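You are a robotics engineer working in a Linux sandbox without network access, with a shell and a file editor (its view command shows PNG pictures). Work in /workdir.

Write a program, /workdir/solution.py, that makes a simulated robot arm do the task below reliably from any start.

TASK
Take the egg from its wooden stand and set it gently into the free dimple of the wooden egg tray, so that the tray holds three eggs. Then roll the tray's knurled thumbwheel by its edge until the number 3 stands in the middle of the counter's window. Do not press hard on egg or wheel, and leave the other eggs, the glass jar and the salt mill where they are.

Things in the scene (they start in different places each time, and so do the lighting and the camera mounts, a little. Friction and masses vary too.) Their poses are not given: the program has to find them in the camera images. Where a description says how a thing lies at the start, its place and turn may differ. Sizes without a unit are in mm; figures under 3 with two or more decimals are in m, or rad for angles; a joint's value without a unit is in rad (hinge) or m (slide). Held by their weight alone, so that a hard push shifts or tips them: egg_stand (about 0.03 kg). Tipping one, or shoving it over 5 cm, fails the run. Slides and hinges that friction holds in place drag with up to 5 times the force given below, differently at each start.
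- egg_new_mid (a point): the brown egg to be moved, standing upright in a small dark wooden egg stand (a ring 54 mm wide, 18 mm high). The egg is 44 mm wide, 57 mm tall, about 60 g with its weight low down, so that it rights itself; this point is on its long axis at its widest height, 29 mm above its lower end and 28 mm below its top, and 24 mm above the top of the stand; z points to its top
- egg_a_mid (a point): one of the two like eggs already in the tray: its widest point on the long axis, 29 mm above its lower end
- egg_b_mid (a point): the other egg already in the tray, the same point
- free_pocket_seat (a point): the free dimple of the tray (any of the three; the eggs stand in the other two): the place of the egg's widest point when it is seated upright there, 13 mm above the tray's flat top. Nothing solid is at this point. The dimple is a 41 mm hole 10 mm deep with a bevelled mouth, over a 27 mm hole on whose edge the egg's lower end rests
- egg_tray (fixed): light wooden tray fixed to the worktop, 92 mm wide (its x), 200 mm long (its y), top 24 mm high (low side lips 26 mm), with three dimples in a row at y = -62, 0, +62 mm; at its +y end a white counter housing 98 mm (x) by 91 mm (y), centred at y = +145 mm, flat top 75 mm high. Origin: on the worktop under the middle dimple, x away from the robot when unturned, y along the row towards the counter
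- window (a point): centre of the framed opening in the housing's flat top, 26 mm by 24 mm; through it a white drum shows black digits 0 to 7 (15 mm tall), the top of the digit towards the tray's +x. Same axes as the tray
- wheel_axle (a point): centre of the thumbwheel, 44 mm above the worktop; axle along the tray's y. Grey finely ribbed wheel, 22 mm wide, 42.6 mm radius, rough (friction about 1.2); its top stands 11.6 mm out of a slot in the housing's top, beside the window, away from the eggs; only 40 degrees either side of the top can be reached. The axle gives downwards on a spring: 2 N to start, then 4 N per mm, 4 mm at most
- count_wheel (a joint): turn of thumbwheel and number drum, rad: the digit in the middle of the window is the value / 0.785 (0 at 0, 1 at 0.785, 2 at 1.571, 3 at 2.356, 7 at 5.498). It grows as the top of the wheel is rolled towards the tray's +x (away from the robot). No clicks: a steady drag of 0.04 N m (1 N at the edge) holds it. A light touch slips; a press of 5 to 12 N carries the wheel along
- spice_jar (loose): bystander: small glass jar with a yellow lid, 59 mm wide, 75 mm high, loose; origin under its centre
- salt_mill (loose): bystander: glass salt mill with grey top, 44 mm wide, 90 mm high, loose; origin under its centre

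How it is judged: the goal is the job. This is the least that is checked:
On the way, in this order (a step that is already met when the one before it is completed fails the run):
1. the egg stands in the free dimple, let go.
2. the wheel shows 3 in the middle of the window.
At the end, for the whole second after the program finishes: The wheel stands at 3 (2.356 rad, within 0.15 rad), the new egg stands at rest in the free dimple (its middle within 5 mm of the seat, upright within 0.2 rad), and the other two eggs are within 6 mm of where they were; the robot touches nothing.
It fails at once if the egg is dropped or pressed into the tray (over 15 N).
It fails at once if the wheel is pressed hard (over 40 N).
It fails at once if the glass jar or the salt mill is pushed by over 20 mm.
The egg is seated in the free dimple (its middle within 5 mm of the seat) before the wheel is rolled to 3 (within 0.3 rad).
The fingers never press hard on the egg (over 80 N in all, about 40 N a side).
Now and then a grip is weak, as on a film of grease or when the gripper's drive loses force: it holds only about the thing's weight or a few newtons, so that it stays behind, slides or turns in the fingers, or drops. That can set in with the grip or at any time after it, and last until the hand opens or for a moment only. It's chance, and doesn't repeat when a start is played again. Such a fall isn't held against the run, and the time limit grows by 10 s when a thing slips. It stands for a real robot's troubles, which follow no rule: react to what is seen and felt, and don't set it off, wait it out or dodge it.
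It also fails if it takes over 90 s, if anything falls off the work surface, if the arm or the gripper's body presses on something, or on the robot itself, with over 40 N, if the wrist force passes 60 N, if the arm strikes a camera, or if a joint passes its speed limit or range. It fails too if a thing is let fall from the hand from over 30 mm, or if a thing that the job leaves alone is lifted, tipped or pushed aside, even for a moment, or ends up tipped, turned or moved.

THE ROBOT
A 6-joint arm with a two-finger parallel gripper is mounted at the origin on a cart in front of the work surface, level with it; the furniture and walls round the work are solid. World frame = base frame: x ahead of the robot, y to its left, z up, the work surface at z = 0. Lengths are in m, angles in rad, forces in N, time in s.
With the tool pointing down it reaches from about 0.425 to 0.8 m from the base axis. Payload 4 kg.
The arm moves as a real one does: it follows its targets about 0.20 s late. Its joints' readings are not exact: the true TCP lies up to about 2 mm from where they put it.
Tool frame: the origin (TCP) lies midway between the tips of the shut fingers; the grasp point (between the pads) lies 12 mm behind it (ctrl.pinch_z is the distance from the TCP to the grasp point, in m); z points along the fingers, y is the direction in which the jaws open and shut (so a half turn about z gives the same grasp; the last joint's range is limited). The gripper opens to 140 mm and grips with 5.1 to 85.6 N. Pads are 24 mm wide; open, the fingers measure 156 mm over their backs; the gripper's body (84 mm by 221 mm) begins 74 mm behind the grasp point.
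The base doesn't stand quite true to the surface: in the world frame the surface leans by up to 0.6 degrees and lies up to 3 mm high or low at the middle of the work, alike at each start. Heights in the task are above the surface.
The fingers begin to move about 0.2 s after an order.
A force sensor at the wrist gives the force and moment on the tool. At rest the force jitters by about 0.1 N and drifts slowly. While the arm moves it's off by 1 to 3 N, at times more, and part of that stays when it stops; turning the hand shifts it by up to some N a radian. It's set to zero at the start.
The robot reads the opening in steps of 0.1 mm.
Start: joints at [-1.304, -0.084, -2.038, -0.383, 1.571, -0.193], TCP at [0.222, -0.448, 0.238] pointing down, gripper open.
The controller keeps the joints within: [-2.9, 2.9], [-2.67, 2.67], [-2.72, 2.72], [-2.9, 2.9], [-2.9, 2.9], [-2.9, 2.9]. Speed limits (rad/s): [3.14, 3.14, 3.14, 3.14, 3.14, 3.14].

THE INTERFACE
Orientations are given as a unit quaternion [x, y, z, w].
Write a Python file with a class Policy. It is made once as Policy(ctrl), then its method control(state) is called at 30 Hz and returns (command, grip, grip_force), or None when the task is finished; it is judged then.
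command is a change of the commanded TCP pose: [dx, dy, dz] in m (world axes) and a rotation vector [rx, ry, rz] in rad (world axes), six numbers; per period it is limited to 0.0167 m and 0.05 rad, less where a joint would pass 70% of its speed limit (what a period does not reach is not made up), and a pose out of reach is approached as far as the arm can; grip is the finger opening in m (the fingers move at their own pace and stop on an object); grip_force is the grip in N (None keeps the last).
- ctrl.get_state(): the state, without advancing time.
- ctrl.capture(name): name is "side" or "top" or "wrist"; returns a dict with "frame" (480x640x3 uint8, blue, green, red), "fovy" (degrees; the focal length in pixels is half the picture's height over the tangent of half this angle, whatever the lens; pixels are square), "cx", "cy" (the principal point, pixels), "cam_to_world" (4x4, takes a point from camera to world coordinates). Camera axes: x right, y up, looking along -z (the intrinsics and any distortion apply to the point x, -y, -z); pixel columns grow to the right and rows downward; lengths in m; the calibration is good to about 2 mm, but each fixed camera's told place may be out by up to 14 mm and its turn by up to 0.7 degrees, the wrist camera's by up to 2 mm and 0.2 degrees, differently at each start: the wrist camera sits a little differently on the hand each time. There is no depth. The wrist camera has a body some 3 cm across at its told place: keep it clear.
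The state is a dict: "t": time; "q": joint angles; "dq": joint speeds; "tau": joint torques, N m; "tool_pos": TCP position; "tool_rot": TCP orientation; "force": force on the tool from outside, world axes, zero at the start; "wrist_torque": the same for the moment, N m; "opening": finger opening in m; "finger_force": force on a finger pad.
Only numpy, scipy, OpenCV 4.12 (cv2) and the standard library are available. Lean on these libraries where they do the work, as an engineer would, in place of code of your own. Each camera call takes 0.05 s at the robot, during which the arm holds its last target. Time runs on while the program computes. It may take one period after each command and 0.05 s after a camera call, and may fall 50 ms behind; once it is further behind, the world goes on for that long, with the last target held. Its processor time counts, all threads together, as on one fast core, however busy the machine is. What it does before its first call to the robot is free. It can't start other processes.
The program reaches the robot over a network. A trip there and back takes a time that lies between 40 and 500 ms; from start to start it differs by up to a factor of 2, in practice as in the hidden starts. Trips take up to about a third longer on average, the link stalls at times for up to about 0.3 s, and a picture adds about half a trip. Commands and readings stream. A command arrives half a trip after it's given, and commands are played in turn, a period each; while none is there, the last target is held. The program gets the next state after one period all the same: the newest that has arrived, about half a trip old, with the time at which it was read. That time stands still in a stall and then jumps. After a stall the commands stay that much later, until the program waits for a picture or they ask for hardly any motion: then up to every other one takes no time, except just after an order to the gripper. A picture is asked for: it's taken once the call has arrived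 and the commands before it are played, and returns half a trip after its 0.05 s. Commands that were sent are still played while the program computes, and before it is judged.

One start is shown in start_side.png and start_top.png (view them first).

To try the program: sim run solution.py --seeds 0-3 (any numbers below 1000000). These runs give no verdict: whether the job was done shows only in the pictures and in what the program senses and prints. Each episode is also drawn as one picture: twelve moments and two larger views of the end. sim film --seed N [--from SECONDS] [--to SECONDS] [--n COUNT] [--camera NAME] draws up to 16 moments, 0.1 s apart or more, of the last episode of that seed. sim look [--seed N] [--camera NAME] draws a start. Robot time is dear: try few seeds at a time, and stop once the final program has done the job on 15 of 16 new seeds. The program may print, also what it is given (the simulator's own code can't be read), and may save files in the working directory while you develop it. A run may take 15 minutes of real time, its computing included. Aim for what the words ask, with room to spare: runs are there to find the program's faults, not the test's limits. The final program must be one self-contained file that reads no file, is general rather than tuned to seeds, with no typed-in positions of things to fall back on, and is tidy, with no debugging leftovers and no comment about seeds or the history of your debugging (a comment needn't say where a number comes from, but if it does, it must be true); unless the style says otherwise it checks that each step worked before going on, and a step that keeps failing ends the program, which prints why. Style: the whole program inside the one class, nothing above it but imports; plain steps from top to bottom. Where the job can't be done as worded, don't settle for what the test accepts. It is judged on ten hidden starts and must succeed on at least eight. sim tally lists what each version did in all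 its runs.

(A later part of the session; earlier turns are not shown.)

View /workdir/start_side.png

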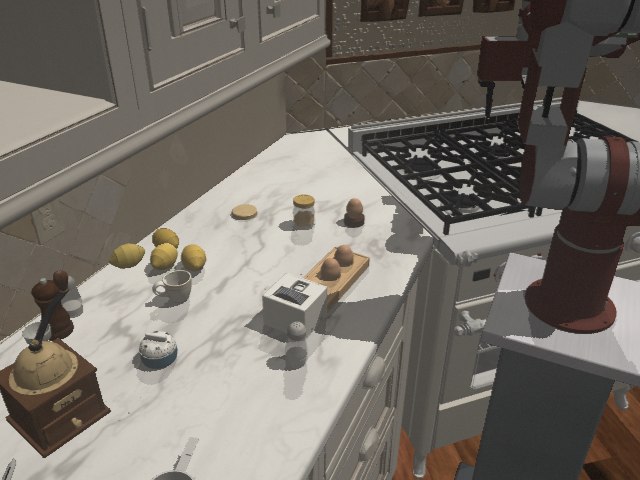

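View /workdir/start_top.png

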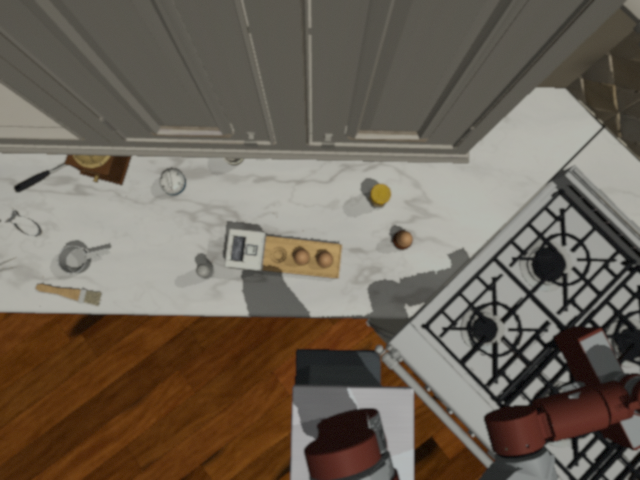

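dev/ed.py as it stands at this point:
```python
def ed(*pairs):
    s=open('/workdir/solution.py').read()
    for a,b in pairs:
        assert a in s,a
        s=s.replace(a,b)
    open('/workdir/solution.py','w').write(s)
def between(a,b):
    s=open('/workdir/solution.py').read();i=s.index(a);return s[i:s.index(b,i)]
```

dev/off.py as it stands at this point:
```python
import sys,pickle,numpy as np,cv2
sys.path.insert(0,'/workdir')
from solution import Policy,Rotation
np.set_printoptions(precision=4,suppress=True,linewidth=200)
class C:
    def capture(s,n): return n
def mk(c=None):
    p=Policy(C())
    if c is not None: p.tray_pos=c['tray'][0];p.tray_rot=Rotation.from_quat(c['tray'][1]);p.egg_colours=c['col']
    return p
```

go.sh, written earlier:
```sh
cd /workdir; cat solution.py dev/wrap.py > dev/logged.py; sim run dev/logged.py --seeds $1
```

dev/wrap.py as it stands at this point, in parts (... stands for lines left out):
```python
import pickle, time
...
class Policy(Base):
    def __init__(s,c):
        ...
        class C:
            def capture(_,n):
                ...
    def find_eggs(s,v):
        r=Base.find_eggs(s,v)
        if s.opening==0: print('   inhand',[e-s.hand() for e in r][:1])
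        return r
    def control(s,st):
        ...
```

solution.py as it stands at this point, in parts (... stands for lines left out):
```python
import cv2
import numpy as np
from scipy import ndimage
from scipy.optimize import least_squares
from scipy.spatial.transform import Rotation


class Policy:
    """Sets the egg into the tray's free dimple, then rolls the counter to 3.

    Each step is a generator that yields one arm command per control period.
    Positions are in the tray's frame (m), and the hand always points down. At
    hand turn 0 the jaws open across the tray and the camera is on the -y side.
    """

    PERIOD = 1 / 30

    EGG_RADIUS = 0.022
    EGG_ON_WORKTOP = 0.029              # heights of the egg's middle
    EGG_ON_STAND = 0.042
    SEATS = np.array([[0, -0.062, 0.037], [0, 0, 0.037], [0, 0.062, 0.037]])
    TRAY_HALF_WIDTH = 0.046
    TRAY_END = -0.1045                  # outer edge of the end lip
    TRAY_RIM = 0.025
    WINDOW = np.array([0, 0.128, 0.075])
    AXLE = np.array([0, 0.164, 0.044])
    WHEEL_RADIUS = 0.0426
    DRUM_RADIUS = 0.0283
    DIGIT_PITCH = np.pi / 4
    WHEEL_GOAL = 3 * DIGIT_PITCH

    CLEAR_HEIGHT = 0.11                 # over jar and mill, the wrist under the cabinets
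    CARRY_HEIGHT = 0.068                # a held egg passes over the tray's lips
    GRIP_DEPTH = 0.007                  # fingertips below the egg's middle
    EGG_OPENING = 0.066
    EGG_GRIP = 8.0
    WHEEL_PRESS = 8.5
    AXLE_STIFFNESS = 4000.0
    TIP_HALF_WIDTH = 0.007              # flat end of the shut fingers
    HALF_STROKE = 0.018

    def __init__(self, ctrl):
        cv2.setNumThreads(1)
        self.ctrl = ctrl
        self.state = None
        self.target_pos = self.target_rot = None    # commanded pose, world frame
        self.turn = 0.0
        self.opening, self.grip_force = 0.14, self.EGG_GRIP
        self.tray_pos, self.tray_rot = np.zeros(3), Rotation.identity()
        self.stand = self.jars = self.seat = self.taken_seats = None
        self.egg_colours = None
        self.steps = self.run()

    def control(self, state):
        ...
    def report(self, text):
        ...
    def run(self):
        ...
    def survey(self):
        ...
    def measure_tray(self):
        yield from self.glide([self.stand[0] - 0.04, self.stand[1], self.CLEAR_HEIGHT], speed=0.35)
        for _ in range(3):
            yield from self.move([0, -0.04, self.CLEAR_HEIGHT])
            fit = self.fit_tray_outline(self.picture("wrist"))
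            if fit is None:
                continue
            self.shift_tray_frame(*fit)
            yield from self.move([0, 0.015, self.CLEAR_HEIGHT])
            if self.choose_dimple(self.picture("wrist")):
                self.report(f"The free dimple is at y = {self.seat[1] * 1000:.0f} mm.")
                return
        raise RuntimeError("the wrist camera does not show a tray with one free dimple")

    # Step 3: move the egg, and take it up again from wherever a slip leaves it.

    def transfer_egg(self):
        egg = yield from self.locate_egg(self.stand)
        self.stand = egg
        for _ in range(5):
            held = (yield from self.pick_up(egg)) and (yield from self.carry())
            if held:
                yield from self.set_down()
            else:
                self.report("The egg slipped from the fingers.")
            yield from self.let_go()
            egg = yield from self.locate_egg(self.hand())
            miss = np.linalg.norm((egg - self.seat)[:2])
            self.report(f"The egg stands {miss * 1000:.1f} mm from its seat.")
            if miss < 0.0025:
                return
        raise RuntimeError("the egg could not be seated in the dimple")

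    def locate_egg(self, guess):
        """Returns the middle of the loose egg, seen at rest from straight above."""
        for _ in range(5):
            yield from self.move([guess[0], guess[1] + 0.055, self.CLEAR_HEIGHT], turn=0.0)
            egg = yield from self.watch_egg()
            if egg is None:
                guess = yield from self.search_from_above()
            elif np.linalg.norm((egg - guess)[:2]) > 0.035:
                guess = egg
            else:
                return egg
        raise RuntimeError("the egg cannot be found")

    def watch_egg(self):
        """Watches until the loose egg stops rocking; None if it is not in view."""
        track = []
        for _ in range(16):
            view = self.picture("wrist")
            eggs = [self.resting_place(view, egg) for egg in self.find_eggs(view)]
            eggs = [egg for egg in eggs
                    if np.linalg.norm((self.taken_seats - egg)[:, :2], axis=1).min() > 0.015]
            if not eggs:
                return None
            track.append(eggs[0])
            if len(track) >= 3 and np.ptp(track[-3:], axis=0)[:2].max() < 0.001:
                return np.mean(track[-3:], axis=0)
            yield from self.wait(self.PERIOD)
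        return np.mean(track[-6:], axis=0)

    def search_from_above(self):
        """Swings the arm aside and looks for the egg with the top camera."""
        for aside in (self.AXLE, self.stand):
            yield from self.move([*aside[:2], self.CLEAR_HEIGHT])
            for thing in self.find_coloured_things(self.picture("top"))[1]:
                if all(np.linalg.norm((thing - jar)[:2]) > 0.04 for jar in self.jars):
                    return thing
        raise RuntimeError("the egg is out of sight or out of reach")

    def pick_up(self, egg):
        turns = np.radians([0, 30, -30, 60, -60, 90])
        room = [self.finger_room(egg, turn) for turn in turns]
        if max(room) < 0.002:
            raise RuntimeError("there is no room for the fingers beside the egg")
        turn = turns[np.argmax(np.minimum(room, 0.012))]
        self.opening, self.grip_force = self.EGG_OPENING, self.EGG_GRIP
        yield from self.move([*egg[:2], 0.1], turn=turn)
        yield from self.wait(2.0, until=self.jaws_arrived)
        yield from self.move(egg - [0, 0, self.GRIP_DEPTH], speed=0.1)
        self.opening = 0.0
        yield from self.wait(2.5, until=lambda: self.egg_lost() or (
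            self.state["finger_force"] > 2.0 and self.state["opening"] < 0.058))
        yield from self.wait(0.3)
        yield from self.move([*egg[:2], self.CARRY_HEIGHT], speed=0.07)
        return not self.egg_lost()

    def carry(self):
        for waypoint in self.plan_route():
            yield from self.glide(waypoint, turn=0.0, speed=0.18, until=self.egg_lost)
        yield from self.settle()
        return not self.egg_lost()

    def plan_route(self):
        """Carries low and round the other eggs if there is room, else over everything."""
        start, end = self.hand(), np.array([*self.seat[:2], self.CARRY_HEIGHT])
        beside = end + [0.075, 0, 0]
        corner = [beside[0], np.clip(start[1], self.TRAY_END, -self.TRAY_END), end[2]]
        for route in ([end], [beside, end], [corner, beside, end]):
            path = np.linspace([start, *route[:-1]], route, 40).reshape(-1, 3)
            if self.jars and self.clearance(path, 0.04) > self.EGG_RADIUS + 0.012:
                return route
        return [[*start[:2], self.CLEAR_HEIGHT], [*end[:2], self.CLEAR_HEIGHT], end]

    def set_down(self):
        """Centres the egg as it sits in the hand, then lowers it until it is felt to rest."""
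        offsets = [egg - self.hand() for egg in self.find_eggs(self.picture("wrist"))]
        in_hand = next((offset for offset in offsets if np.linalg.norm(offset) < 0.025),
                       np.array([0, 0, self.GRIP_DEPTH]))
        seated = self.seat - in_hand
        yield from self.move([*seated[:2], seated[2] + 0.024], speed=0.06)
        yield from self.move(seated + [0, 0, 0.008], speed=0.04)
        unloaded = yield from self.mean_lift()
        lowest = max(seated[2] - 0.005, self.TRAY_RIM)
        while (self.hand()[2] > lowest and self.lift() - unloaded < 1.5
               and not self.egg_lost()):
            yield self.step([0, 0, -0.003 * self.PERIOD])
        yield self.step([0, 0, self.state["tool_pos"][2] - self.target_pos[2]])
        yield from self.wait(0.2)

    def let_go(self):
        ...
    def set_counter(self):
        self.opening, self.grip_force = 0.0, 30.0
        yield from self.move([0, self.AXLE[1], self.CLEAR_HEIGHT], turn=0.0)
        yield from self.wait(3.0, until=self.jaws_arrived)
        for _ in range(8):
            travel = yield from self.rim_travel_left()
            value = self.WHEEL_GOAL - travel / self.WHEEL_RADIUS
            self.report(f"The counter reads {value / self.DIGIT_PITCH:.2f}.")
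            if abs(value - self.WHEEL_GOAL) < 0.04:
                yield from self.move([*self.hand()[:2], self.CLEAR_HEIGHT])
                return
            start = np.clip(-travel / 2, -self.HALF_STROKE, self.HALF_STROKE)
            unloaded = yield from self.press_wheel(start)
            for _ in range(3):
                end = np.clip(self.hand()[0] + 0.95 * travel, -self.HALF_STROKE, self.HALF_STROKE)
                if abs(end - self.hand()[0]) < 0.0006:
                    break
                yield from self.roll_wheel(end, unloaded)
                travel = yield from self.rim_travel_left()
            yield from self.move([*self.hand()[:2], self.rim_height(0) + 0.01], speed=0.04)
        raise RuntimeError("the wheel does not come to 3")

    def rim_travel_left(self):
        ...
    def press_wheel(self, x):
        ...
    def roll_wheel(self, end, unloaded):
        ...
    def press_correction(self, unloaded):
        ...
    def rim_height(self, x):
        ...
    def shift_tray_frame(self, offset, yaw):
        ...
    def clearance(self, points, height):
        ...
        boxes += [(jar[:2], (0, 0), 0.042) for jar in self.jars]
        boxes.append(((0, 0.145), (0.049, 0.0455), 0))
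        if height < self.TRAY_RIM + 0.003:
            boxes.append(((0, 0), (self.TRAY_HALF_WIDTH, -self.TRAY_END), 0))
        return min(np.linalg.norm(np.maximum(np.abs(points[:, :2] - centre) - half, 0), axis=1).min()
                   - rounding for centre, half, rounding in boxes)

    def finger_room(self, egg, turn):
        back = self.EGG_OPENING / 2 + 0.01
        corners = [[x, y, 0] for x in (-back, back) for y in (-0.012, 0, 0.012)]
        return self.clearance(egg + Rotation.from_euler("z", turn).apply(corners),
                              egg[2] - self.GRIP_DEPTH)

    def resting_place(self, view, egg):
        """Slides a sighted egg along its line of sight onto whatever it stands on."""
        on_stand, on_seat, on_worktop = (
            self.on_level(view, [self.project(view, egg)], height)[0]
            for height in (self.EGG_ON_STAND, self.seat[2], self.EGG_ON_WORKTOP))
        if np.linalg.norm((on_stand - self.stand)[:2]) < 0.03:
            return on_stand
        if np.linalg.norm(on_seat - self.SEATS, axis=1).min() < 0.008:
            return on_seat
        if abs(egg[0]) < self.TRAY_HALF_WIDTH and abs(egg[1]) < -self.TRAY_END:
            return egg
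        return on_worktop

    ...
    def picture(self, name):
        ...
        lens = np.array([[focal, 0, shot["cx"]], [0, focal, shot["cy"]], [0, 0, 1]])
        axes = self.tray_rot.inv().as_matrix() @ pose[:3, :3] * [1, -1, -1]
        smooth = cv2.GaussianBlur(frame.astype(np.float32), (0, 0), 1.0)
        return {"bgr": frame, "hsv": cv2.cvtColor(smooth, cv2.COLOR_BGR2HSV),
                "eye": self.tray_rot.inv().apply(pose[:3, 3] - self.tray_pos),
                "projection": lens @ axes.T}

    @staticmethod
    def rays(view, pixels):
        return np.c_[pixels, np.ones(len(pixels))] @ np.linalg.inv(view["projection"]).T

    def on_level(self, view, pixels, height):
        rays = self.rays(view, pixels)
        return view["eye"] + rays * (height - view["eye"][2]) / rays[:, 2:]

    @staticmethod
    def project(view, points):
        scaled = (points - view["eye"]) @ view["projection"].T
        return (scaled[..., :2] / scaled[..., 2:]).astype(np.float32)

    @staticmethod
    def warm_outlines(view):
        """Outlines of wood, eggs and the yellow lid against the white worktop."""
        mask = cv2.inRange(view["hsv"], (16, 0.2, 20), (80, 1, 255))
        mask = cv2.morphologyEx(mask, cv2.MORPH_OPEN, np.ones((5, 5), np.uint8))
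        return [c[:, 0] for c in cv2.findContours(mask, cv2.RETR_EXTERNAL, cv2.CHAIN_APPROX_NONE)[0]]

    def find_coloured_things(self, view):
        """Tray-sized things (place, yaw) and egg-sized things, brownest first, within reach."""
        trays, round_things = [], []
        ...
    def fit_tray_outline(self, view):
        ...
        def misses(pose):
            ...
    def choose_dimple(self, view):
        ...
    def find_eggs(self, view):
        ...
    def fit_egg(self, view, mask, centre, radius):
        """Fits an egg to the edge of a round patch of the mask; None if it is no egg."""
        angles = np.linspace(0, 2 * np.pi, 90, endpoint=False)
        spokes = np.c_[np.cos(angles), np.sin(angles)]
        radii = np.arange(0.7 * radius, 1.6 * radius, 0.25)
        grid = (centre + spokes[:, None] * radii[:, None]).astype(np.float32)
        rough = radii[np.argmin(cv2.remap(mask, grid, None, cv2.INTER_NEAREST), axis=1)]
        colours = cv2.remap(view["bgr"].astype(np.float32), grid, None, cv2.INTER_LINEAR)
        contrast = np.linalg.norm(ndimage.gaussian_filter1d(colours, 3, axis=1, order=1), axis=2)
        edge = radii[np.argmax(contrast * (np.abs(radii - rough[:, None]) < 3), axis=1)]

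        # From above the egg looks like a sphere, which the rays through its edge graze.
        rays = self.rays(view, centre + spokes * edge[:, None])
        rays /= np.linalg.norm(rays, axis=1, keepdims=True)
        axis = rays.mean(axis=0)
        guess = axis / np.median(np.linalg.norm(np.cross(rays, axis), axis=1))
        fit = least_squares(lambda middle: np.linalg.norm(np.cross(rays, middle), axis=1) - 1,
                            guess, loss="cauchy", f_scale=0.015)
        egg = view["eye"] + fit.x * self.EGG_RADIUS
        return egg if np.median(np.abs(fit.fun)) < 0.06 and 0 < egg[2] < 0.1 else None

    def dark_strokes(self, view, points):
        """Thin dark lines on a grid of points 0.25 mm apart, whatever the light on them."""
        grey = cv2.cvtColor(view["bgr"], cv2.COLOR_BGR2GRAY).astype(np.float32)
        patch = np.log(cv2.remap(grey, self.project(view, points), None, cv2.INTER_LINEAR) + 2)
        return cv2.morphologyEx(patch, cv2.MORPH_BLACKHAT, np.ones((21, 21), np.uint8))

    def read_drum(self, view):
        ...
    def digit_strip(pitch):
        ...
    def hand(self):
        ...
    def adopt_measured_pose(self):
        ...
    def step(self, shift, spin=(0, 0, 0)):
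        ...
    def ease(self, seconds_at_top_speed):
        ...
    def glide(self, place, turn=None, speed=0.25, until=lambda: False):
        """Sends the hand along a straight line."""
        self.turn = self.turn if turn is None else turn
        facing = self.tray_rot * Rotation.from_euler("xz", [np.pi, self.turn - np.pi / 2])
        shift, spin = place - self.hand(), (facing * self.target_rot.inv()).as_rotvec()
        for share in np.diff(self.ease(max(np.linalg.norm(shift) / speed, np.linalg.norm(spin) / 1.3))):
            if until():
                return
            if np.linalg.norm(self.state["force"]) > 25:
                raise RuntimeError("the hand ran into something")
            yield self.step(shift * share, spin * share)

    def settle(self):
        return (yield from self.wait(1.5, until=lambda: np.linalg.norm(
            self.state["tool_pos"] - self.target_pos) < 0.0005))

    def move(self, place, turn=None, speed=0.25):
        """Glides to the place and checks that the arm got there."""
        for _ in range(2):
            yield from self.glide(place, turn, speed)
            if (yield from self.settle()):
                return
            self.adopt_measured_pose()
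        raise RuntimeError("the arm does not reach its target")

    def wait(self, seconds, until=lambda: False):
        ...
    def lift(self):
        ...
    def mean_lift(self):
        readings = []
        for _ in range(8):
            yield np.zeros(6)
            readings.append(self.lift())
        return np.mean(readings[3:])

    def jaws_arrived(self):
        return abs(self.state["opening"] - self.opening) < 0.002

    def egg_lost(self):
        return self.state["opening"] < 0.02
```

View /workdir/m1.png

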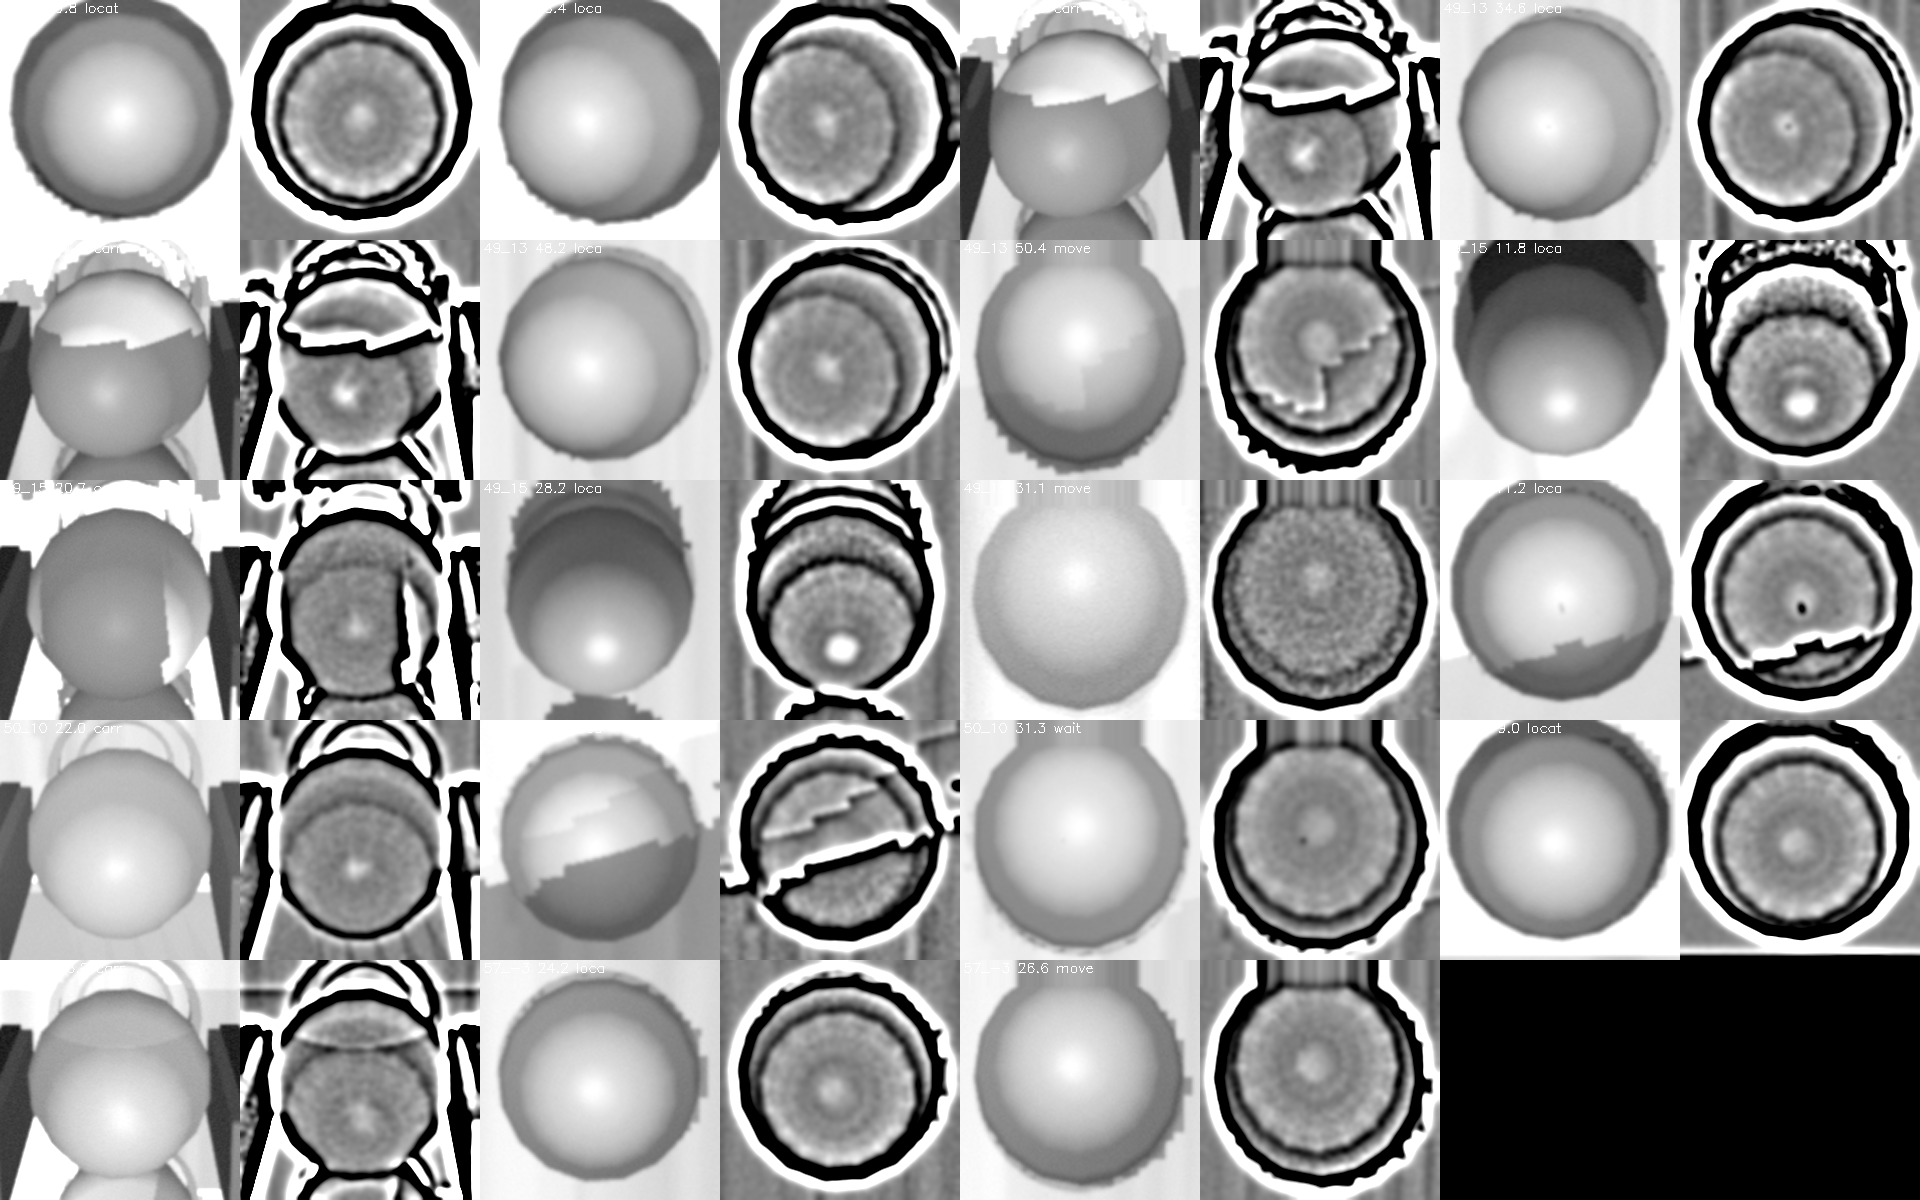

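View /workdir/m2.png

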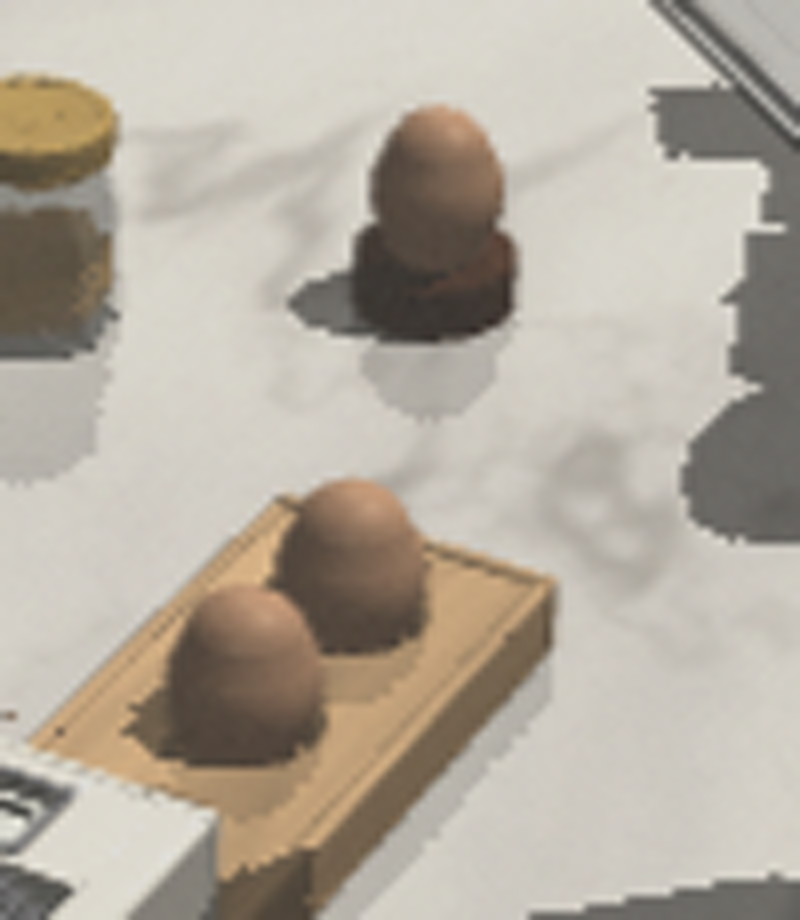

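```bash
cd /workdir; cat > dev/e3.py <<'E'
from ed import *
ed((between('    def transfer_egg','    def search_from_above'),'''    def transfer_egg(self):
        egg, axis = yield from self.locate_egg(self.stand)
        self.stand = egg
        for _ in range(5):
            axis_in_hand = yield from self.pick_up(egg, axis)
            yield from self.carry()
            if not self.egg_lost():
                yield from self.set_down(self.target_rot.apply(axis_in_hand))
            if self.egg_lost():
                self.report("The egg slipped from the fingers.")
            yield from self.let_go()
            egg, axis = yield from self.locate_egg(self.hand())
            miss, lean = np.linalg.norm((egg - self.seat)[:2]), np.arccos(axis[2])
            self.report(f"The egg stands {miss * 1000:.1f} mm from its seat and leans {lean:.2f} rad.")
            if miss < 0.004 and lean < 0.12:
                return
        raise RuntimeError("the egg could not be set upright in the dimple")

    def locate_egg(self, guess):
        """Returns the middle and long axis of the loose egg, seen at rest from straight above."""
        for _ in range(6):
            yield from self.move([guess[0], guess[1] + 0.055, self.CLEAR_HEIGHT], self.attitude())
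            egg, axis = yield from self.watch_egg()
            if egg is None:
                guess = yield from self.search_from_above()
            elif axis is None or np.linalg.norm((egg - guess)[:2]) > 0.035:
                guess = egg
            else:
                return egg, axis
        raise RuntimeError("the egg cannot be found at rest")

    def watch_egg(self):
        """The loose egg's middle (None if not in view) and axis (None while it keeps moving)."""
        track = []
        for _ in range(10):
            view = self.picture("wrist")
            loose = [egg for egg in self.find_eggs(view)
                     if np.linalg.norm((self.taken_seats - egg)[:, :2], axis=1).min() > 0.02]
            if not loose:
                return None, None
            track.append(self.resting_place(view, loose[0]))
            if len(track) >= 3 and np.ptp(track[-3:], axis=0)[:2].max() < 0.0015:
                return np.mean(track[-3:], axis=0), self.egg_axis(view, loose[0])
            yield from self.wait(self.PERIOD)
        return track[-1], None

'''),
(between('    def pick_up','    def plan_route'),'''    def pick_up(self, egg, axis):
        """Grips and lifts the egg; returns its long axis in the hand's axes."""
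        attitude, depth = self.choose_grasp(egg, axis)
        tips = egg + attitude.apply([0, 0, depth])
        self.opening = self.JAWS_AROUND_EGG
        yield from self.move([*tips[:2], 0.1], attitude)
        for _ in range(3):
            yield from self.set_jaws(self.JAWS_AROUND_EGG)
            yield from self.move(tips, speed=0.1)
            self.opening = self.JAWS_ON_EGG
            yield from self.wait(2.5, until=lambda: self.egg_lost() or self.state["finger_force"] > 1.5)
            yield from self.wait(0.3)
            if self.state["finger_force"] > 0.6 * self.EGG_GRIP:
                yield from self.move([*tips[:2], max(self.CARRY_HEIGHT, tips[2] + 0.02)], speed=0.07)
                return attitude.inv().apply(axis)
            self.report("The grip feels weak; gripping again.")
        raise RuntimeError("the fingers get no firm hold of the egg")

    def choose_grasp(self, egg, axis):
        """Hand attitude, and how far the fingertips reach past the egg's middle.

        Friction keeps a leaning egg from righting itself in stand or dimple, so the
        hand has to. That is easiest with a shallow grip and the jaws across the lean.
        """
        turns = np.radians(np.arange(-30, 136, 15))
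        room = np.array([self.finger_room(egg, turn) for turn in turns])
        if room.max() < 0.002:
            raise RuntimeError("there is no room for the fingers beside the egg")
        turns = turns[room >= min(room.max(), 0.007)]
        if np.arccos(axis[2]) < 0.08:
            return self.attitude(min(turns, key=abs)), self.GRIP_DEPTH
        upright = self.attitude(min(turns, key=lambda turn: abs(axis[:2] @ [np.cos(turn), np.sin(turn)])))
        depth = self.GRIP_DEPTH / 2
        return self.tilted(upright, np.cross([0, 0, 1], axis), 0.12, depth), depth

    def carry(self):
        for waypoint in self.plan_route():
            yield from self.glide(waypoint, self.attitude(), speed=0.18, until=self.egg_lost)
        yield from self.settle()

'''),
(between('    def set_down','    # Step 4'),'''    def set_down(self, axis):
        """Rights and centres the egg as it sits in the hand, and lowers it until it is felt to rest."""
        offsets = [egg - self.hand() for egg in self.find_eggs(self.picture("wrist"))]
        in_hand = next((offset for offset in offsets if np.linalg.norm(offset) < 0.02),
                       np.array([0, 0, self.GRIP_DEPTH]))
        attitude = self.tilted(self.attitude(), np.cross(axis, [0, 0, 1]), 0.4, in_hand[2])
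        in_hand, axis = (attitude * self.attitude().inv()).apply([in_hand, axis])
        seated = self.seat + self.EGG_PIVOT * (axis - [0, 0, 1]) - in_hand
        yield from self.glide(seated + [0, 0, 0.026], attitude, speed=0.06, until=self.egg_lost)
        yield from self.glide(seated + [0, 0, 0.008], speed=0.03, until=self.egg_lost)
        yield from self.settle()
        unloaded = yield from self.mean_lift()
        lowest = max(seated[2] - 0.006, self.TRAY_RIM)
        while self.hand()[2] > lowest and self.lift() - unloaded < 1.5 and not self.egg_lost():
            yield self.step([0, 0, -0.003 * self.PERIOD])
        yield self.step([0, 0, self.state["tool_pos"][2] - self.target_pos[2]])

    def let_go(self):
        yield from self.set_jaws(self.JAWS_AROUND_EGG)
        yield from self.glide([*self.hand()[:2], self.CLEAR_HEIGHT], speed=0.15)
        self.opening = self.JAWS_WIDE

'''),
('self.target_rot.apply(axis_in_hand)','self.attitude().apply(axis_in_hand)'),
('    EGG_OPENING = 0.066\n','''    JAWS_WIDE = 0.14
    JAWS_AROUND_EGG = 0.058
    JAWS_ON_EGG = 0.037                 # closing further would tip an egg that slips
'''),
('= 0.14, self.EGG_GRIP','= self.JAWS_WIDE, self.EGG_GRIP'),
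('    EGG_ON_WORKTOP','    EGG_PIVOT = 0.011                   # a seated egg leans about a point this far below its middle\n    EGG_SHOULDER = (0.0173, 0.0136)     # radius and height of the ring where its top begins\n    EGG_ON_WORKTOP'),
('        self.turn = 0.0\n',''),
('self.stand[1], self.CLEAR_HEIGHT], speed=0.35)','self.stand[1], self.CLEAR_HEIGHT],\n                              self.attitude(), speed=0.35)'),
('''self.CLEAR_HEIGHT], turn=0.0)
        yield from self.wait(3.0, until=self.jaws_arrived)''','''self.CLEAR_HEIGHT], self.attitude())
        yield from self.set_jaws(0.0)'''),
(between('    def finger_room','    def resting_place'),'''    def tip_corners(self, attitude, depth):
        """Outer corners of the opened fingertips, from the middle of the egg between them."""
        back = self.JAWS_AROUND_EGG / 2 + 0.01
        return attitude.apply([[x, y, depth] for x in (-0.012, 0, 0.012) for y in (-back, back)])

    def finger_room(self, egg, turn):
        corners = egg + self.tip_corners(self.attitude(turn), self.GRIP_DEPTH)
        return self.clearance(corners, corners[:, 2].min())

    def tilted(self, attitude, tilt, limit, depth):
        """The attitude with as much of the tilt as keeps the fingertips off the tray."""
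        for share in np.linspace(1, 0, 21):
            leaning = Rotation.from_rotvec(share * tilt) * attitude
            lowest = self.seat[2] + self.tip_corners(leaning, depth)[:, 2].min()
            if share * np.linalg.norm(tilt) <= limit and lowest > self.TRAY_RIM + 0.002:
                break
        return leaning

'''),
('    def dark_strokes','''    def egg_axis(self, view, egg):
        """The long axis that lays the egg's shoulder ring on the faint dark line in the picture."""
        shade = np.log(view["bgr"].astype(np.float32).mean(axis=2) + 1)
        valley = np.clip(cv2.GaussianBlur(shade, (0, 0), 2.4) - cv2.GaussianBlur(shade, (0, 0), 1.2),
                         -0.01, 0.01)
        a, b = np.mgrid[-1:1:81j, -1:1:81j].reshape(2, -1)
        leans = Rotation.from_rotvec(np.c_[a, b, np.zeros_like(a)][np.hypot(a, b) < 1]).as_matrix()
        angles = np.linspace(0, 2 * np.pi, 60, endpoint=False)
        radius, height = self.EGG_SHOULDER
        ring = np.c_[radius * np.cos(angles), radius * np.sin(angles), np.full_like(angles, height)]
        rings = ring @ leans.transpose(0, 2, 1)
        sight = (view["eye"] - egg) / np.linalg.norm(view["eye"] - egg)
        inside_outline = np.clip((rings @ sight / self.EGG_RADIUS - 0.47) / 0.1, 0, 1)
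        scores = (cv2.remap(valley, self.project(view, egg + rings), None, cv2.INTER_LINEAR)
                  * inside_outline).sum(axis=1)
        axis = leans[scores >= scores.max() - 0.15 * abs(scores.max()), :, 2].mean(axis=0)
        return axis / np.linalg.norm(axis)

    def dark_strokes'''),
(between('    def glide','        for share in np.diff'),'''    @staticmethod
    def attitude(turn=0.0):
        """The hand pointing down; unturned, the jaws open across the tray, the camera towards -y."""
        return Rotation.from_euler("xz", [np.pi, turn - np.pi / 2])

    def glide(self, place, attitude=None, speed=0.25, until=lambda: False):
        """Sends the hand along a straight line."""
        facing = self.target_rot if attitude is None else self.tray_rot * attitude
        shift, spin = place - self.hand(), (facing * self.target_rot.inv()).as_rotvec()
'''),
('def move(self, place, turn=None','def move(self, place, attitude=None'),('glide(place, turn, speed)','glide(place, attitude, speed)'),
(between('    def jaws_arrived','    def egg_lost'),'''    def set_jaws(self, opening):
        self.opening = opening
        if not (yield from self.wait(3.0, until=lambda: abs(self.state["opening"] - opening) < 0.002)):
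            raise RuntimeError("the fingers do not move as told")

'''),
('self.state["opening"] < 0.02\n','self.state["opening"] < self.JAWS_ON_EGG + 0.001\n'),
(between(', and the hand always points down','    """\n\n    PERIOD'),'.\n'),
)
E
python3 dev/e3.py; sed -i 's/s.opening==0:/s.opening==s.JAWS_ON_EGG:/' dev/wrap.py
cat > dev/t5.py <<'E'
from off import *
import time
for fn in sys.argv[1:]:
  print(fn)
  for c in pickle.load(open(fn,'rb'))[2:]:
    if c['col'] is None or 'roll' in c['tag']: continue
    p=mk(c);v=p.picture(c);t=time.time()
    print(c['tag'][:20].ljust(20),[(np.round(e*1000).astype(int).tolist(),p.egg_axis(v,e)[:2].round(2).tolist()) for e in p.find_eggs(v)],round(time.time()-t,2))
E
python3 dev/t5.py data/r_*.pkl
```

```text
data/r_49_13.pkl
9.8 locate_egg/move/ [([21, -256, 43], [-0.03, -0.09])] 0.07
10.2 locate_egg/watc [([21, -256, 43], [-0.01, -0.09])] 0.04
10.4 locate_egg/watc [([21, -256, 43], [-0.01, -0.09])] 0.04
18.4 locate_egg/move [([24, -256, 35], [0.31, 0.03])] 0.04
18.7 locate_egg/watc [([24, -256, 35], [0.3, 0.03])] 0.04
18.9 locate_egg/watc [([24, -256, 35], [0.3, 0.04])] 0.04
27.6 carry/settle/wa [([0, 0, 74], [0.33, 0.13]), ([0, -62, 38], [0.0, 0.06])] 0.07
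34.6 locate_egg/move [([2, 1, 36], [0.3, 0.1]), ([0, 63, 37], [-0.02, 0.11])] 0.06
34.9 locate_egg/watc [([2, 1, 36], [0.3, 0.11]), ([0, 63, 37], [-0.01, 0.1])] 0.07
35.2 locate_egg/watc [([2, 1, 36], [0.3, 0.1]), ([0, 63, 37], [-0.01, 0.1])] 0.07
41.0 carry/settle/wa [([0, 0, 70], [0.27, 0.12]), ([0, -62, 38], [0.0, 0.06])] 0.06
48.2 locate_egg/move [([2, 1, 36], [0.26, 0.13]), ([0, 63, 37], [-0.02, 0.11])] 0.07
48.5 locate_egg/watc [([2, 1, 36], [0.26, 0.13]), ([0, 63, 37], [0.0, 0.12])] 0.07
48.8 locate_egg/watc [([2, 1, 36], [0.27, 0.14]), ([0, 63, 37], [0.0, 0.12])] 0.07
50.4 move/settle/wai [([1, 63, 38], [-0.0, -0.11])] 0.04
58.3 move/settle/wai [([1, 63, 38], [-0.05, -0.1])] 0.04
65.8 move/settle/wai [([1, 63, 37], [-0.05, -0.11])] 0.04
data/r_49_15.pkl
11.8 locate_egg/move [([144, -365, 40], [-0.01, 0.11])] 0.04
12.1 locate_egg/watc [([144, -365, 39], [-0.01, 0.1])] 0.04
12.4 locate_egg/watc [([144, -365, 40], [-0.01, 0.1])] 0.04
20.7 carry/settle/wa [([0, -61, 74], [0.0, 0.13])] 0.05
28.2 locate_egg/move [([-1, -59, 36], [-0.04, 0.18]), ([0, 2, 37], [-0.01, 0.15])] 0.06
28.5 locate_egg/watc [([-1, -59, 36], [-0.04, 0.19]), ([0, 2, 37], [-0.01, 0.15])] 0.07
28.8 locate_egg/watc [([-1, -59, 36], [-0.04, 0.18]), ([0, 2, 37], [-0.01, 0.16])] 0.06
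31.1 move/settle/wai [([1, 63, 36], [-0.0, -0.04])] 0.04
38.2 move/settle/wai [([1, 62, 37], [-0.03, -0.05])] 0.04
44.0 move/settle/wai [([1, 63, 36], [-0.01, -0.06])] 0.04
data/r_50_10.pkl
11.2 locate_egg/move [([187, -368, 42], [-0.03, -0.1])] 0.04
11.5 locate_egg/watc [([187, -368, 42], [-0.05, -0.1])] 0.04
11.7 locate_egg/watc [([187, -368, 42], [-0.04, -0.1])] 0.04
22.0 carry/settle/wa [([1, 61, 74], [0.0, 0.13]), ([0, 0, 37], [-0.01, 0.05])] 0.06
29.6 locate_egg/move [([1, 62, 39], [0.02, 0.11])] 0.09
29.9 locate_egg/watc [([1, 62, 38], [0.03, 0.09])] 0.07
30.1 locate_egg/watc [([1, 62, 38], [0.02, 0.09])] 0.04
31.3 wait            [([2, 62, 35], [0.01, -0.03])] 0.04
38.9 move/settle/wai [([2, 62, 35], [-0.01, -0.05])] 0.04
46.6 move/settle/wai [([2, 62, 35], [-0.01, -0.04])] 0.04
data/r_57_-3.pkl
9.0 locate_egg/move/ [([-7, -188, 44], [0.0, -0.05])] 0.05
9.2 locate_egg/watch [([-7, -188, 44], [-0.01, -0.05])] 0.05
9.5 locate_egg/watch [([-7, -188, 44], [-0.01, -0.04])] 0.04
16.2 carry/settle/wa [([0, -62, 76], [0.0, 0.15])] 0.05
24.2 locate_egg/move [([0, -61, 40], [0.0, 0.09]), ([0, 2, 37], [-0.01, 0.09]), ([0, 63, 40], [-0.01, 0.17])] 0.09
24.4 locate_egg/watc [([0, -61, 42], [0.01, 0.14]), ([0, 2, 37], [-0.01, 0.1]), ([0, 63, 40], [-0.01, 0.17])] 0.1
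24.7 locate_egg/watc [([0, -61, 41], [0.0, 0.1]), ([0, 2, 38], [0.0, 0.1]), ([0, 63, 40], [-0.01, 0.17])] 0.09
26.6 move/settle/wai [([1, 64, 41], [0.02, -0.1])] 0.04
34.5 move/settle/wai [([1, 63, 39], [-0.02, -0.08])] 0.04
40.6 move/settle/wai [([2, 63, 40], [0.0, -0.09])] 0.04
```

```bash
cd /workdir; cat > dev/t6.py <<'E'
from off import *
T=[]
for fn in sys.argv[1:]:
  last=None
  for c in pickle.load(open(fn,'rb'))[2:]:
    if c['col'] is None or (last is not None and np.allclose(last,c['st']['tool_pos'],atol=1e-3)) or ('locate' not in c['tag'] and abs(c['st']['tool_pos'][2]-.11)>.003 and 'carry' not in c['tag']): continue
    last=c['st']['tool_pos'];p=mk(c);v=p.picture(c)
    sh=np.log(c['frame'].astype('f4').mean(2)+1);val=np.clip(cv2.GaussianBlur(sh,(0,0),2.)-cv2.GaussianBlur(sh,(0,0),1.),-.01,.01)
    for e in p.find_eggs(v):
        s=(e-v['eye']);s/=-s[2]
        r,dx,dy=np.mgrid[15.5:19:.2,-6:6:.15,-4:9:.15].reshape(3,-1)/1000;an=np.linspace(0,6.283,60,endpoint=False)
        P=np.dstack([dx[:,None]+r[:,None]*np.cos(an),dy[:,None]+r[:,None]*np.sin(an),r[:,None]*an*0])
        w=np.linalg.norm(P,axis=2)<.0195
        U=p.project(v,e+P);sc=np.concatenate([(cv2.remap(val,U[i:i+30000],None,1)*w[i:i+30000]).sum(1) for i in range(0,len(U),30000)]);k=sc.argmax()
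        print(len(T),fn[7:12],c['tag'][:9],'view',s[:2].round(2),'r %.1f d %.1f %.1f  sc %.2f z %.0f'%(r[k]*1e3,dx[k]*1e3,dy[k]*1e3,sc[k],e[2]*1e3))
        u=p.project(v,e);im=cv2.cvtColor(cv2.resize(cv2.getRectSubPix(128+val*12000,(120,120),tuple(u.tolist())),(240,240)).astype('u1'),8)
        for q in U[k][::2]: cv2.circle(im,tuple(((q-u)*2+120).astype(int)),1,(0,0,255),-1)
        for q in p.project(v,e+.022*np.c_[np.cos(an),np.sin(an),an*0])[::2]: cv2.circle(im,tuple(((q-u)*2+120).astype(int)),1,(0,255,0),-1)
        T.append(im)
while len(T)%7:T.append(T[0]*0)
cv2.imwrite('m1.png',np.vstack([np.hstack(T[i:i+7]) for i in range(0,len(T),7)]))
E
python3 dev/t6.py data/r_*.pkl
```

View /workdir/m1.png

```text
0 49_13 9.8 locat view [0.02 0.07] r 17.5 d -0.2 0.2  sc 0.60 z 43
1 49_13 18.4 loca view [0.03 0.09] r 17.7 d 4.8 1.5  sc 0.26 z 35
2 49_13 27.6 carr view [0.03 0.44] r 17.9 d 5.8 8.8  sc 0.08 z 74
3 49_13 27.6 carr view [0.02 0.07] r 17.7 d 0.3 1.7  sc 0.57 z 38
4 49_13 34.6 loca view [0.03 0.09] r 17.3 d 4.3 2.5  sc 0.28 z 36
5 49_13 34.6 loca view [0.02 0.34] r 17.5 d 0.1 6.3  sc 0.25 z 37
6 49_13 41.0 carr view [0.03 0.43] r 17.9 d 4.5 8.0  sc 0.10 z 70
7 49_13 41.0 carr view [0.02 0.07] r 17.7 d 0.3 1.7  sc 0.57 z 38
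8 49_13 48.2 loca view [0.03 0.09] r 17.3 d 3.9 2.9  sc 0.28 z 36
9 49_13 48.2 loca view [0.02 0.34] r 17.3 d 0.0 6.0  sc 0.26 z 37
10 49_13 50.4 move view [ 0.02 -0.09] r 17.5 d 0.1 -2.0  sc 0.49 z 38
11 49_15 11.8 loca view [0.01 0.3 ] r 17.5 d 0.0 5.6  sc 0.34 z 40
12 49_15 20.7 carr view [0.03 0.44] r 18.1 d 0.1 8.9  sc 0.15 z 74
13 49_15 28.2 loca view [0.02 0.32] r 17.5 d -0.5 7.5  sc 0.32 z 36
14 49_15 28.2 loca view [0.02 0.56] r 16.7 d 0.1 8.9  sc 0.26 z 37
15 49_15 31.1 move view [ 0.02 -0.09] r 17.7 d 0.3 -1.8  sc 0.37 z 36
16 50_10 11.2 loca view [0.02 0.06] r 17.5 d -0.2 -0.4  sc 0.55 z 42
17 50_10 22.0 carr view [0.03 0.44] r 17.9 d 0.3 8.2  sc 0.12 z 74
18 50_10 22.0 carr view [0.02 0.07] r 17.9 d 0.3 1.5  sc 0.52 z 37
19 50_10 29.6 loca view [0.03 0.09] r 17.3 d 0.5 2.1  sc 0.51 z 39
20 50_10 31.3 wait view [ 0.03 -0.09] r 17.7 d 0.6 -1.5  sc 0.54 z 35
21 57_-3 9.0 locat view [0.01 0.08] r 17.7 d 0.1 0.6  sc 0.60 z 44
22 57_-3 16.2 carr view [0.03 0.44] r 17.9 d 0.5 8.2  sc 0.15 z 76
23 57_-3 24.2 loca view [0.02 0.09] r 17.3 d 0.3 2.1  sc 0.54 z 40
24 57_-3 24.2 loca view [0.02 0.34] r 17.5 d 0.3 6.0  sc 0.21 z 37
25 57_-3 24.2 loca view [0.02 0.59] r 15.5 d -0.8 8.9  sc 0.16 z 40
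26 57_-3 26.6 move view [ 0.02 -0.09] r 17.5 d 0.6 -1.9  sc 0.53 z 41
```

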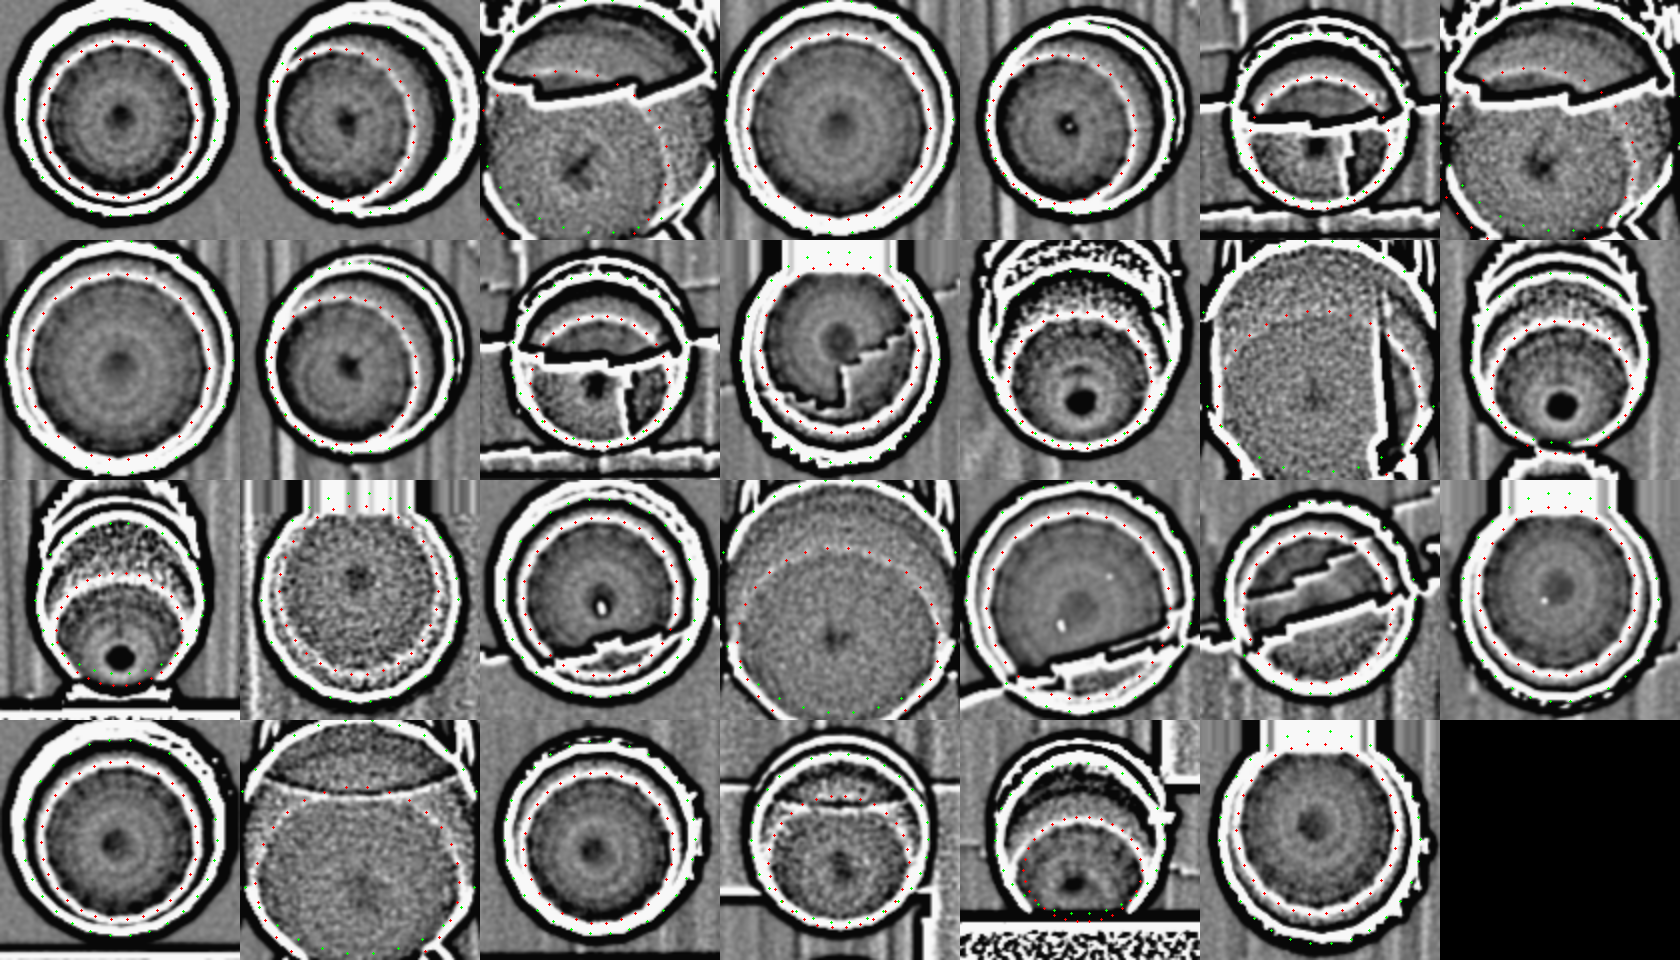

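```bash
cd /workdir; cat > dev/e4.py <<'E'
from ed import *
ed(('(0.0173, 0.0136)','(0.0163, 0.0172)'),('EGG_PIVOT = 0.011 ','EGG_PIVOT = 0.01  '),
('np.clip((rings @ sight / self.EGG_RADIUS - 0.47) / 0.1, 0, 1)','np.clip((rings @ sight - 0.0135) / 0.002, 0, 1)'),
('(np.abs(radii - rough[:, None]) < 3)','(np.abs(radii + 0.5 - rough[:, None]) < 1.6)'),
('self.move([guess[0], guess[1] + 0.055, self.CLEAR_HEIGHT], self.attitude())','self.move([*(guess - self.camera_offset)[:2], self.CLEAR_HEIGHT], self.attitude())'),
('''            if self.choose_dimple(self.picture("wrist")):
''','''            view = self.picture("wrist")
            self.camera_offset = view["eye"] - self.hand()
            if self.choose_dimple(view):
'''),('self.egg_colours = None','self.egg_colours = self.camera_offset = None'),
('> 0.035:','> 0.025:'))
E
python3 dev/e4.py; python3 dev/t5.py data/r_*.pkl | grep -v watc; sh dev/go.sh 7-10
```

```text
data/r_49_13.pkl
9.8 locate_egg/move/ [([21, -256, 41], [-0.01, -0.06])] 0.09
18.4 locate_egg/move [([24, -256, 35], [0.22, -0.01])] 0.04
27.6 carry/settle/wa [([0, 0, 74], [0.25, 0.02]), ([0, -62, 36], [-0.01, 0.01])] 0.07
34.6 locate_egg/move [([2, 1, 35], [0.2, 0.04]), ([0, 63, 36], [-0.02, -0.0])] 0.07
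41.0 carry/settle/wa [([0, 1, 70], [0.21, 0.01]), ([0, -62, 36], [-0.01, 0.01])] 0.07
48.2 locate_egg/move [([2, 1, 35], [0.18, 0.06]), ([0, 63, 36], [-0.02, -0.01])] 0.07
50.4 move/settle/wai [([1, 62, 35], [-0.01, -0.02])] 0.04
58.3 move/settle/wai [([1, 62, 35], [-0.01, -0.0])] 0.04
65.8 move/settle/wai [([1, 62, 35], [-0.01, -0.0])] 0.04
data/r_49_15.pkl
11.8 locate_egg/move [([144, -365, 39], [-0.01, -0.03])] 0.04
20.7 carry/settle/wa [([0, -61, 74], [-0.01, -0.0])] 0.05
28.2 locate_egg/move [([-1, -59, 36], [-0.03, 0.06]), ([0, 2, 37], [-0.01, 0.01])] 0.08
31.1 move/settle/wai [([1, 63, 36], [-0.01, -0.0])] 0.05
38.2 move/settle/wai [([1, 62, 36], [-0.01, 0.02])] 0.05
44.0 move/settle/wai [([1, 63, 36], [-0.01, -0.0])] 0.05
data/r_50_10.pkl
11.2 locate_egg/move [([187, -368, 36], [-0.01, -0.05])] 0.07
22.0 carry/settle/wa [([1, 61, 74], [-0.01, -0.0]), ([0, 0, 35], [-0.01, -0.0])] 0.1
29.6 locate_egg/move [([1, 62, 37], [0.0, 0.02])] 0.15
31.3 wait            [([2, 62, 34], [0.0, 0.01])] 0.05
38.9 move/settle/wai [([2, 62, 34], [-0.0, 0.02])] 0.05
46.6 move/settle/wai [([2, 62, 34], [-0.01, 0.02])] 0.06
data/r_57_-3.pkl
9.0 locate_egg/move/ [([-7, -188, 43], [0.0, -0.05])] 0.06
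16.2 carry/settle/wa [([0, -62, 76], [-0.01, -0.01])] 0.07
24.2 locate_egg/move [([0, -61, 38], [0.0, 0.04]), ([0, 2, 37], [-0.01, -0.02]), ([0, 64, 38], [0.0, 0.03])] 0.13
26.6 move/settle/wai [([2, 63, 38], [0.01, -0.01])] 0.04
34.5 move/settle/wai [([1, 63, 38], [-0.0, -0.0])] 0.04
40.6 move/settle/wai [([2, 63, 38], [0.0, -0.01])] 0.04
seed 7: ran (43.83 s)
  peaks (forces smoothed over 0.04 s; joint_speed as a share of its limit): {'wrist_N': 11.71, 'joint_speed': 0.39}
  printed:
      7.6 s  The free dimple is at y = -62 mm.
       inhand [array([0.0012, 0.0006, 0.0066])]
     25.2 s  The egg stands 0.7 mm from its seat and leans 0.03 rad.
     27.3 s  The counter reads 1.29.
     35.0 s  The counter reads 2.42.
     41.7 s  The counter reads 2.97.
     42.4 s  Done.
    /workdir/data/r_48_15.pkl [0.4781 0.1468 0.    ] -0.15379111443222665 [ 0.0614 -0.2283  0.042 ] [array([ 0.1995, -0.1262,  0.    ])]
seed 8: ran (82.96 s)
  peaks (forces smoothed over 0.04 s; joint_speed as a share of its limit): {'wrist_N': 10.75, 'joint_speed': 0.3}
  printed:
      7.7 s  The free dimple is at y = -62 mm.
       inhand [array([0.0012, 0.0004, 0.0064])]
     25.0 s  The egg stands 2.6 mm from its seat and leans 0.14 rad.
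       inhand [array([0.0013, 0.0017, 0.0038])]
     37.4 s  The egg stands 2.5 mm from its seat and leans 0.13 rad.
       inhand [array([0.0013, 0.0009, 0.0037])]
     49.8 s  The egg stands 2.5 mm from its seat and leans 0.13 rad.
       inhand [array([0.0013, 0.0009, 0.0041])]
     63.9 s  The egg stands 1.6 mm from its seat and leans 0.06 rad.
     65.8 s  The counter reads 0.88.
     73.5 s  The counter reads 1.99.
     80.9 s  The counter reads 2.98.
     81.6 s  Done.
    /workdir/data/r_46_16.pkl [0.4607 0.1573 0.    ] 0.181193990708344 [ 0.041  -0.2786  0.042 ] [array([ 0.1196, -0.2384,  0.    ])]
seed 9: ran (13.63 s)
  peaks (forces smoothed over 0.04 s; joint_speed as a share of its limit): {'wrist_N': 1.78, 'joint_speed': 0.3}
  printed:
     12.1 s  Stopped: the wrist camera does not show a tray with one free dimple.
    /workdir/data/r_49_7.pkl [0.4918 0.0732 0.    ] 0.17531646520386043 [ 0.0065 -0.2258  0.    ] [array([ 0.1721, -0.1277,  0.    ])]
seed 10: ran (44.13 s)
  peaks (forces smoothed over 0.04 s; joint_speed as a share of its limit): {'wrist_N': 9.52, 'joint_speed': 0.43}
  printed:
      7.1 s  The free dimple is at y = -62 mm.
       inhand [array([0.0019, 0.0005, 0.0049])]
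     24.6 s  The egg stands 0.6 mm from its seat and leans 0.06 rad.
     26.7 s  The counter reads 0.81.
     34.4 s  The counter reads 1.94.
     42.0 s  The counter reads 2.98.
     42.7 s  Done.
    /workdir/data/r_50_6.pkl [0.4992 0.0647 0.    ] -0.20101999394031822 [-0.0212 -0.2141  0.042 ] [array([ 0.1621, -0.0691,  0.    ])]
seed 7 drawn, picture: /workdir/pics/film_11_7.png
seed 8 drawn, picture: /workdir/pics/film_11_8.png
seed 9 drawn, picture: /workdir/pics/film_11_9.png
seed 10 drawn, picture: /workdir/pics/film_11_10.png
4 run
```

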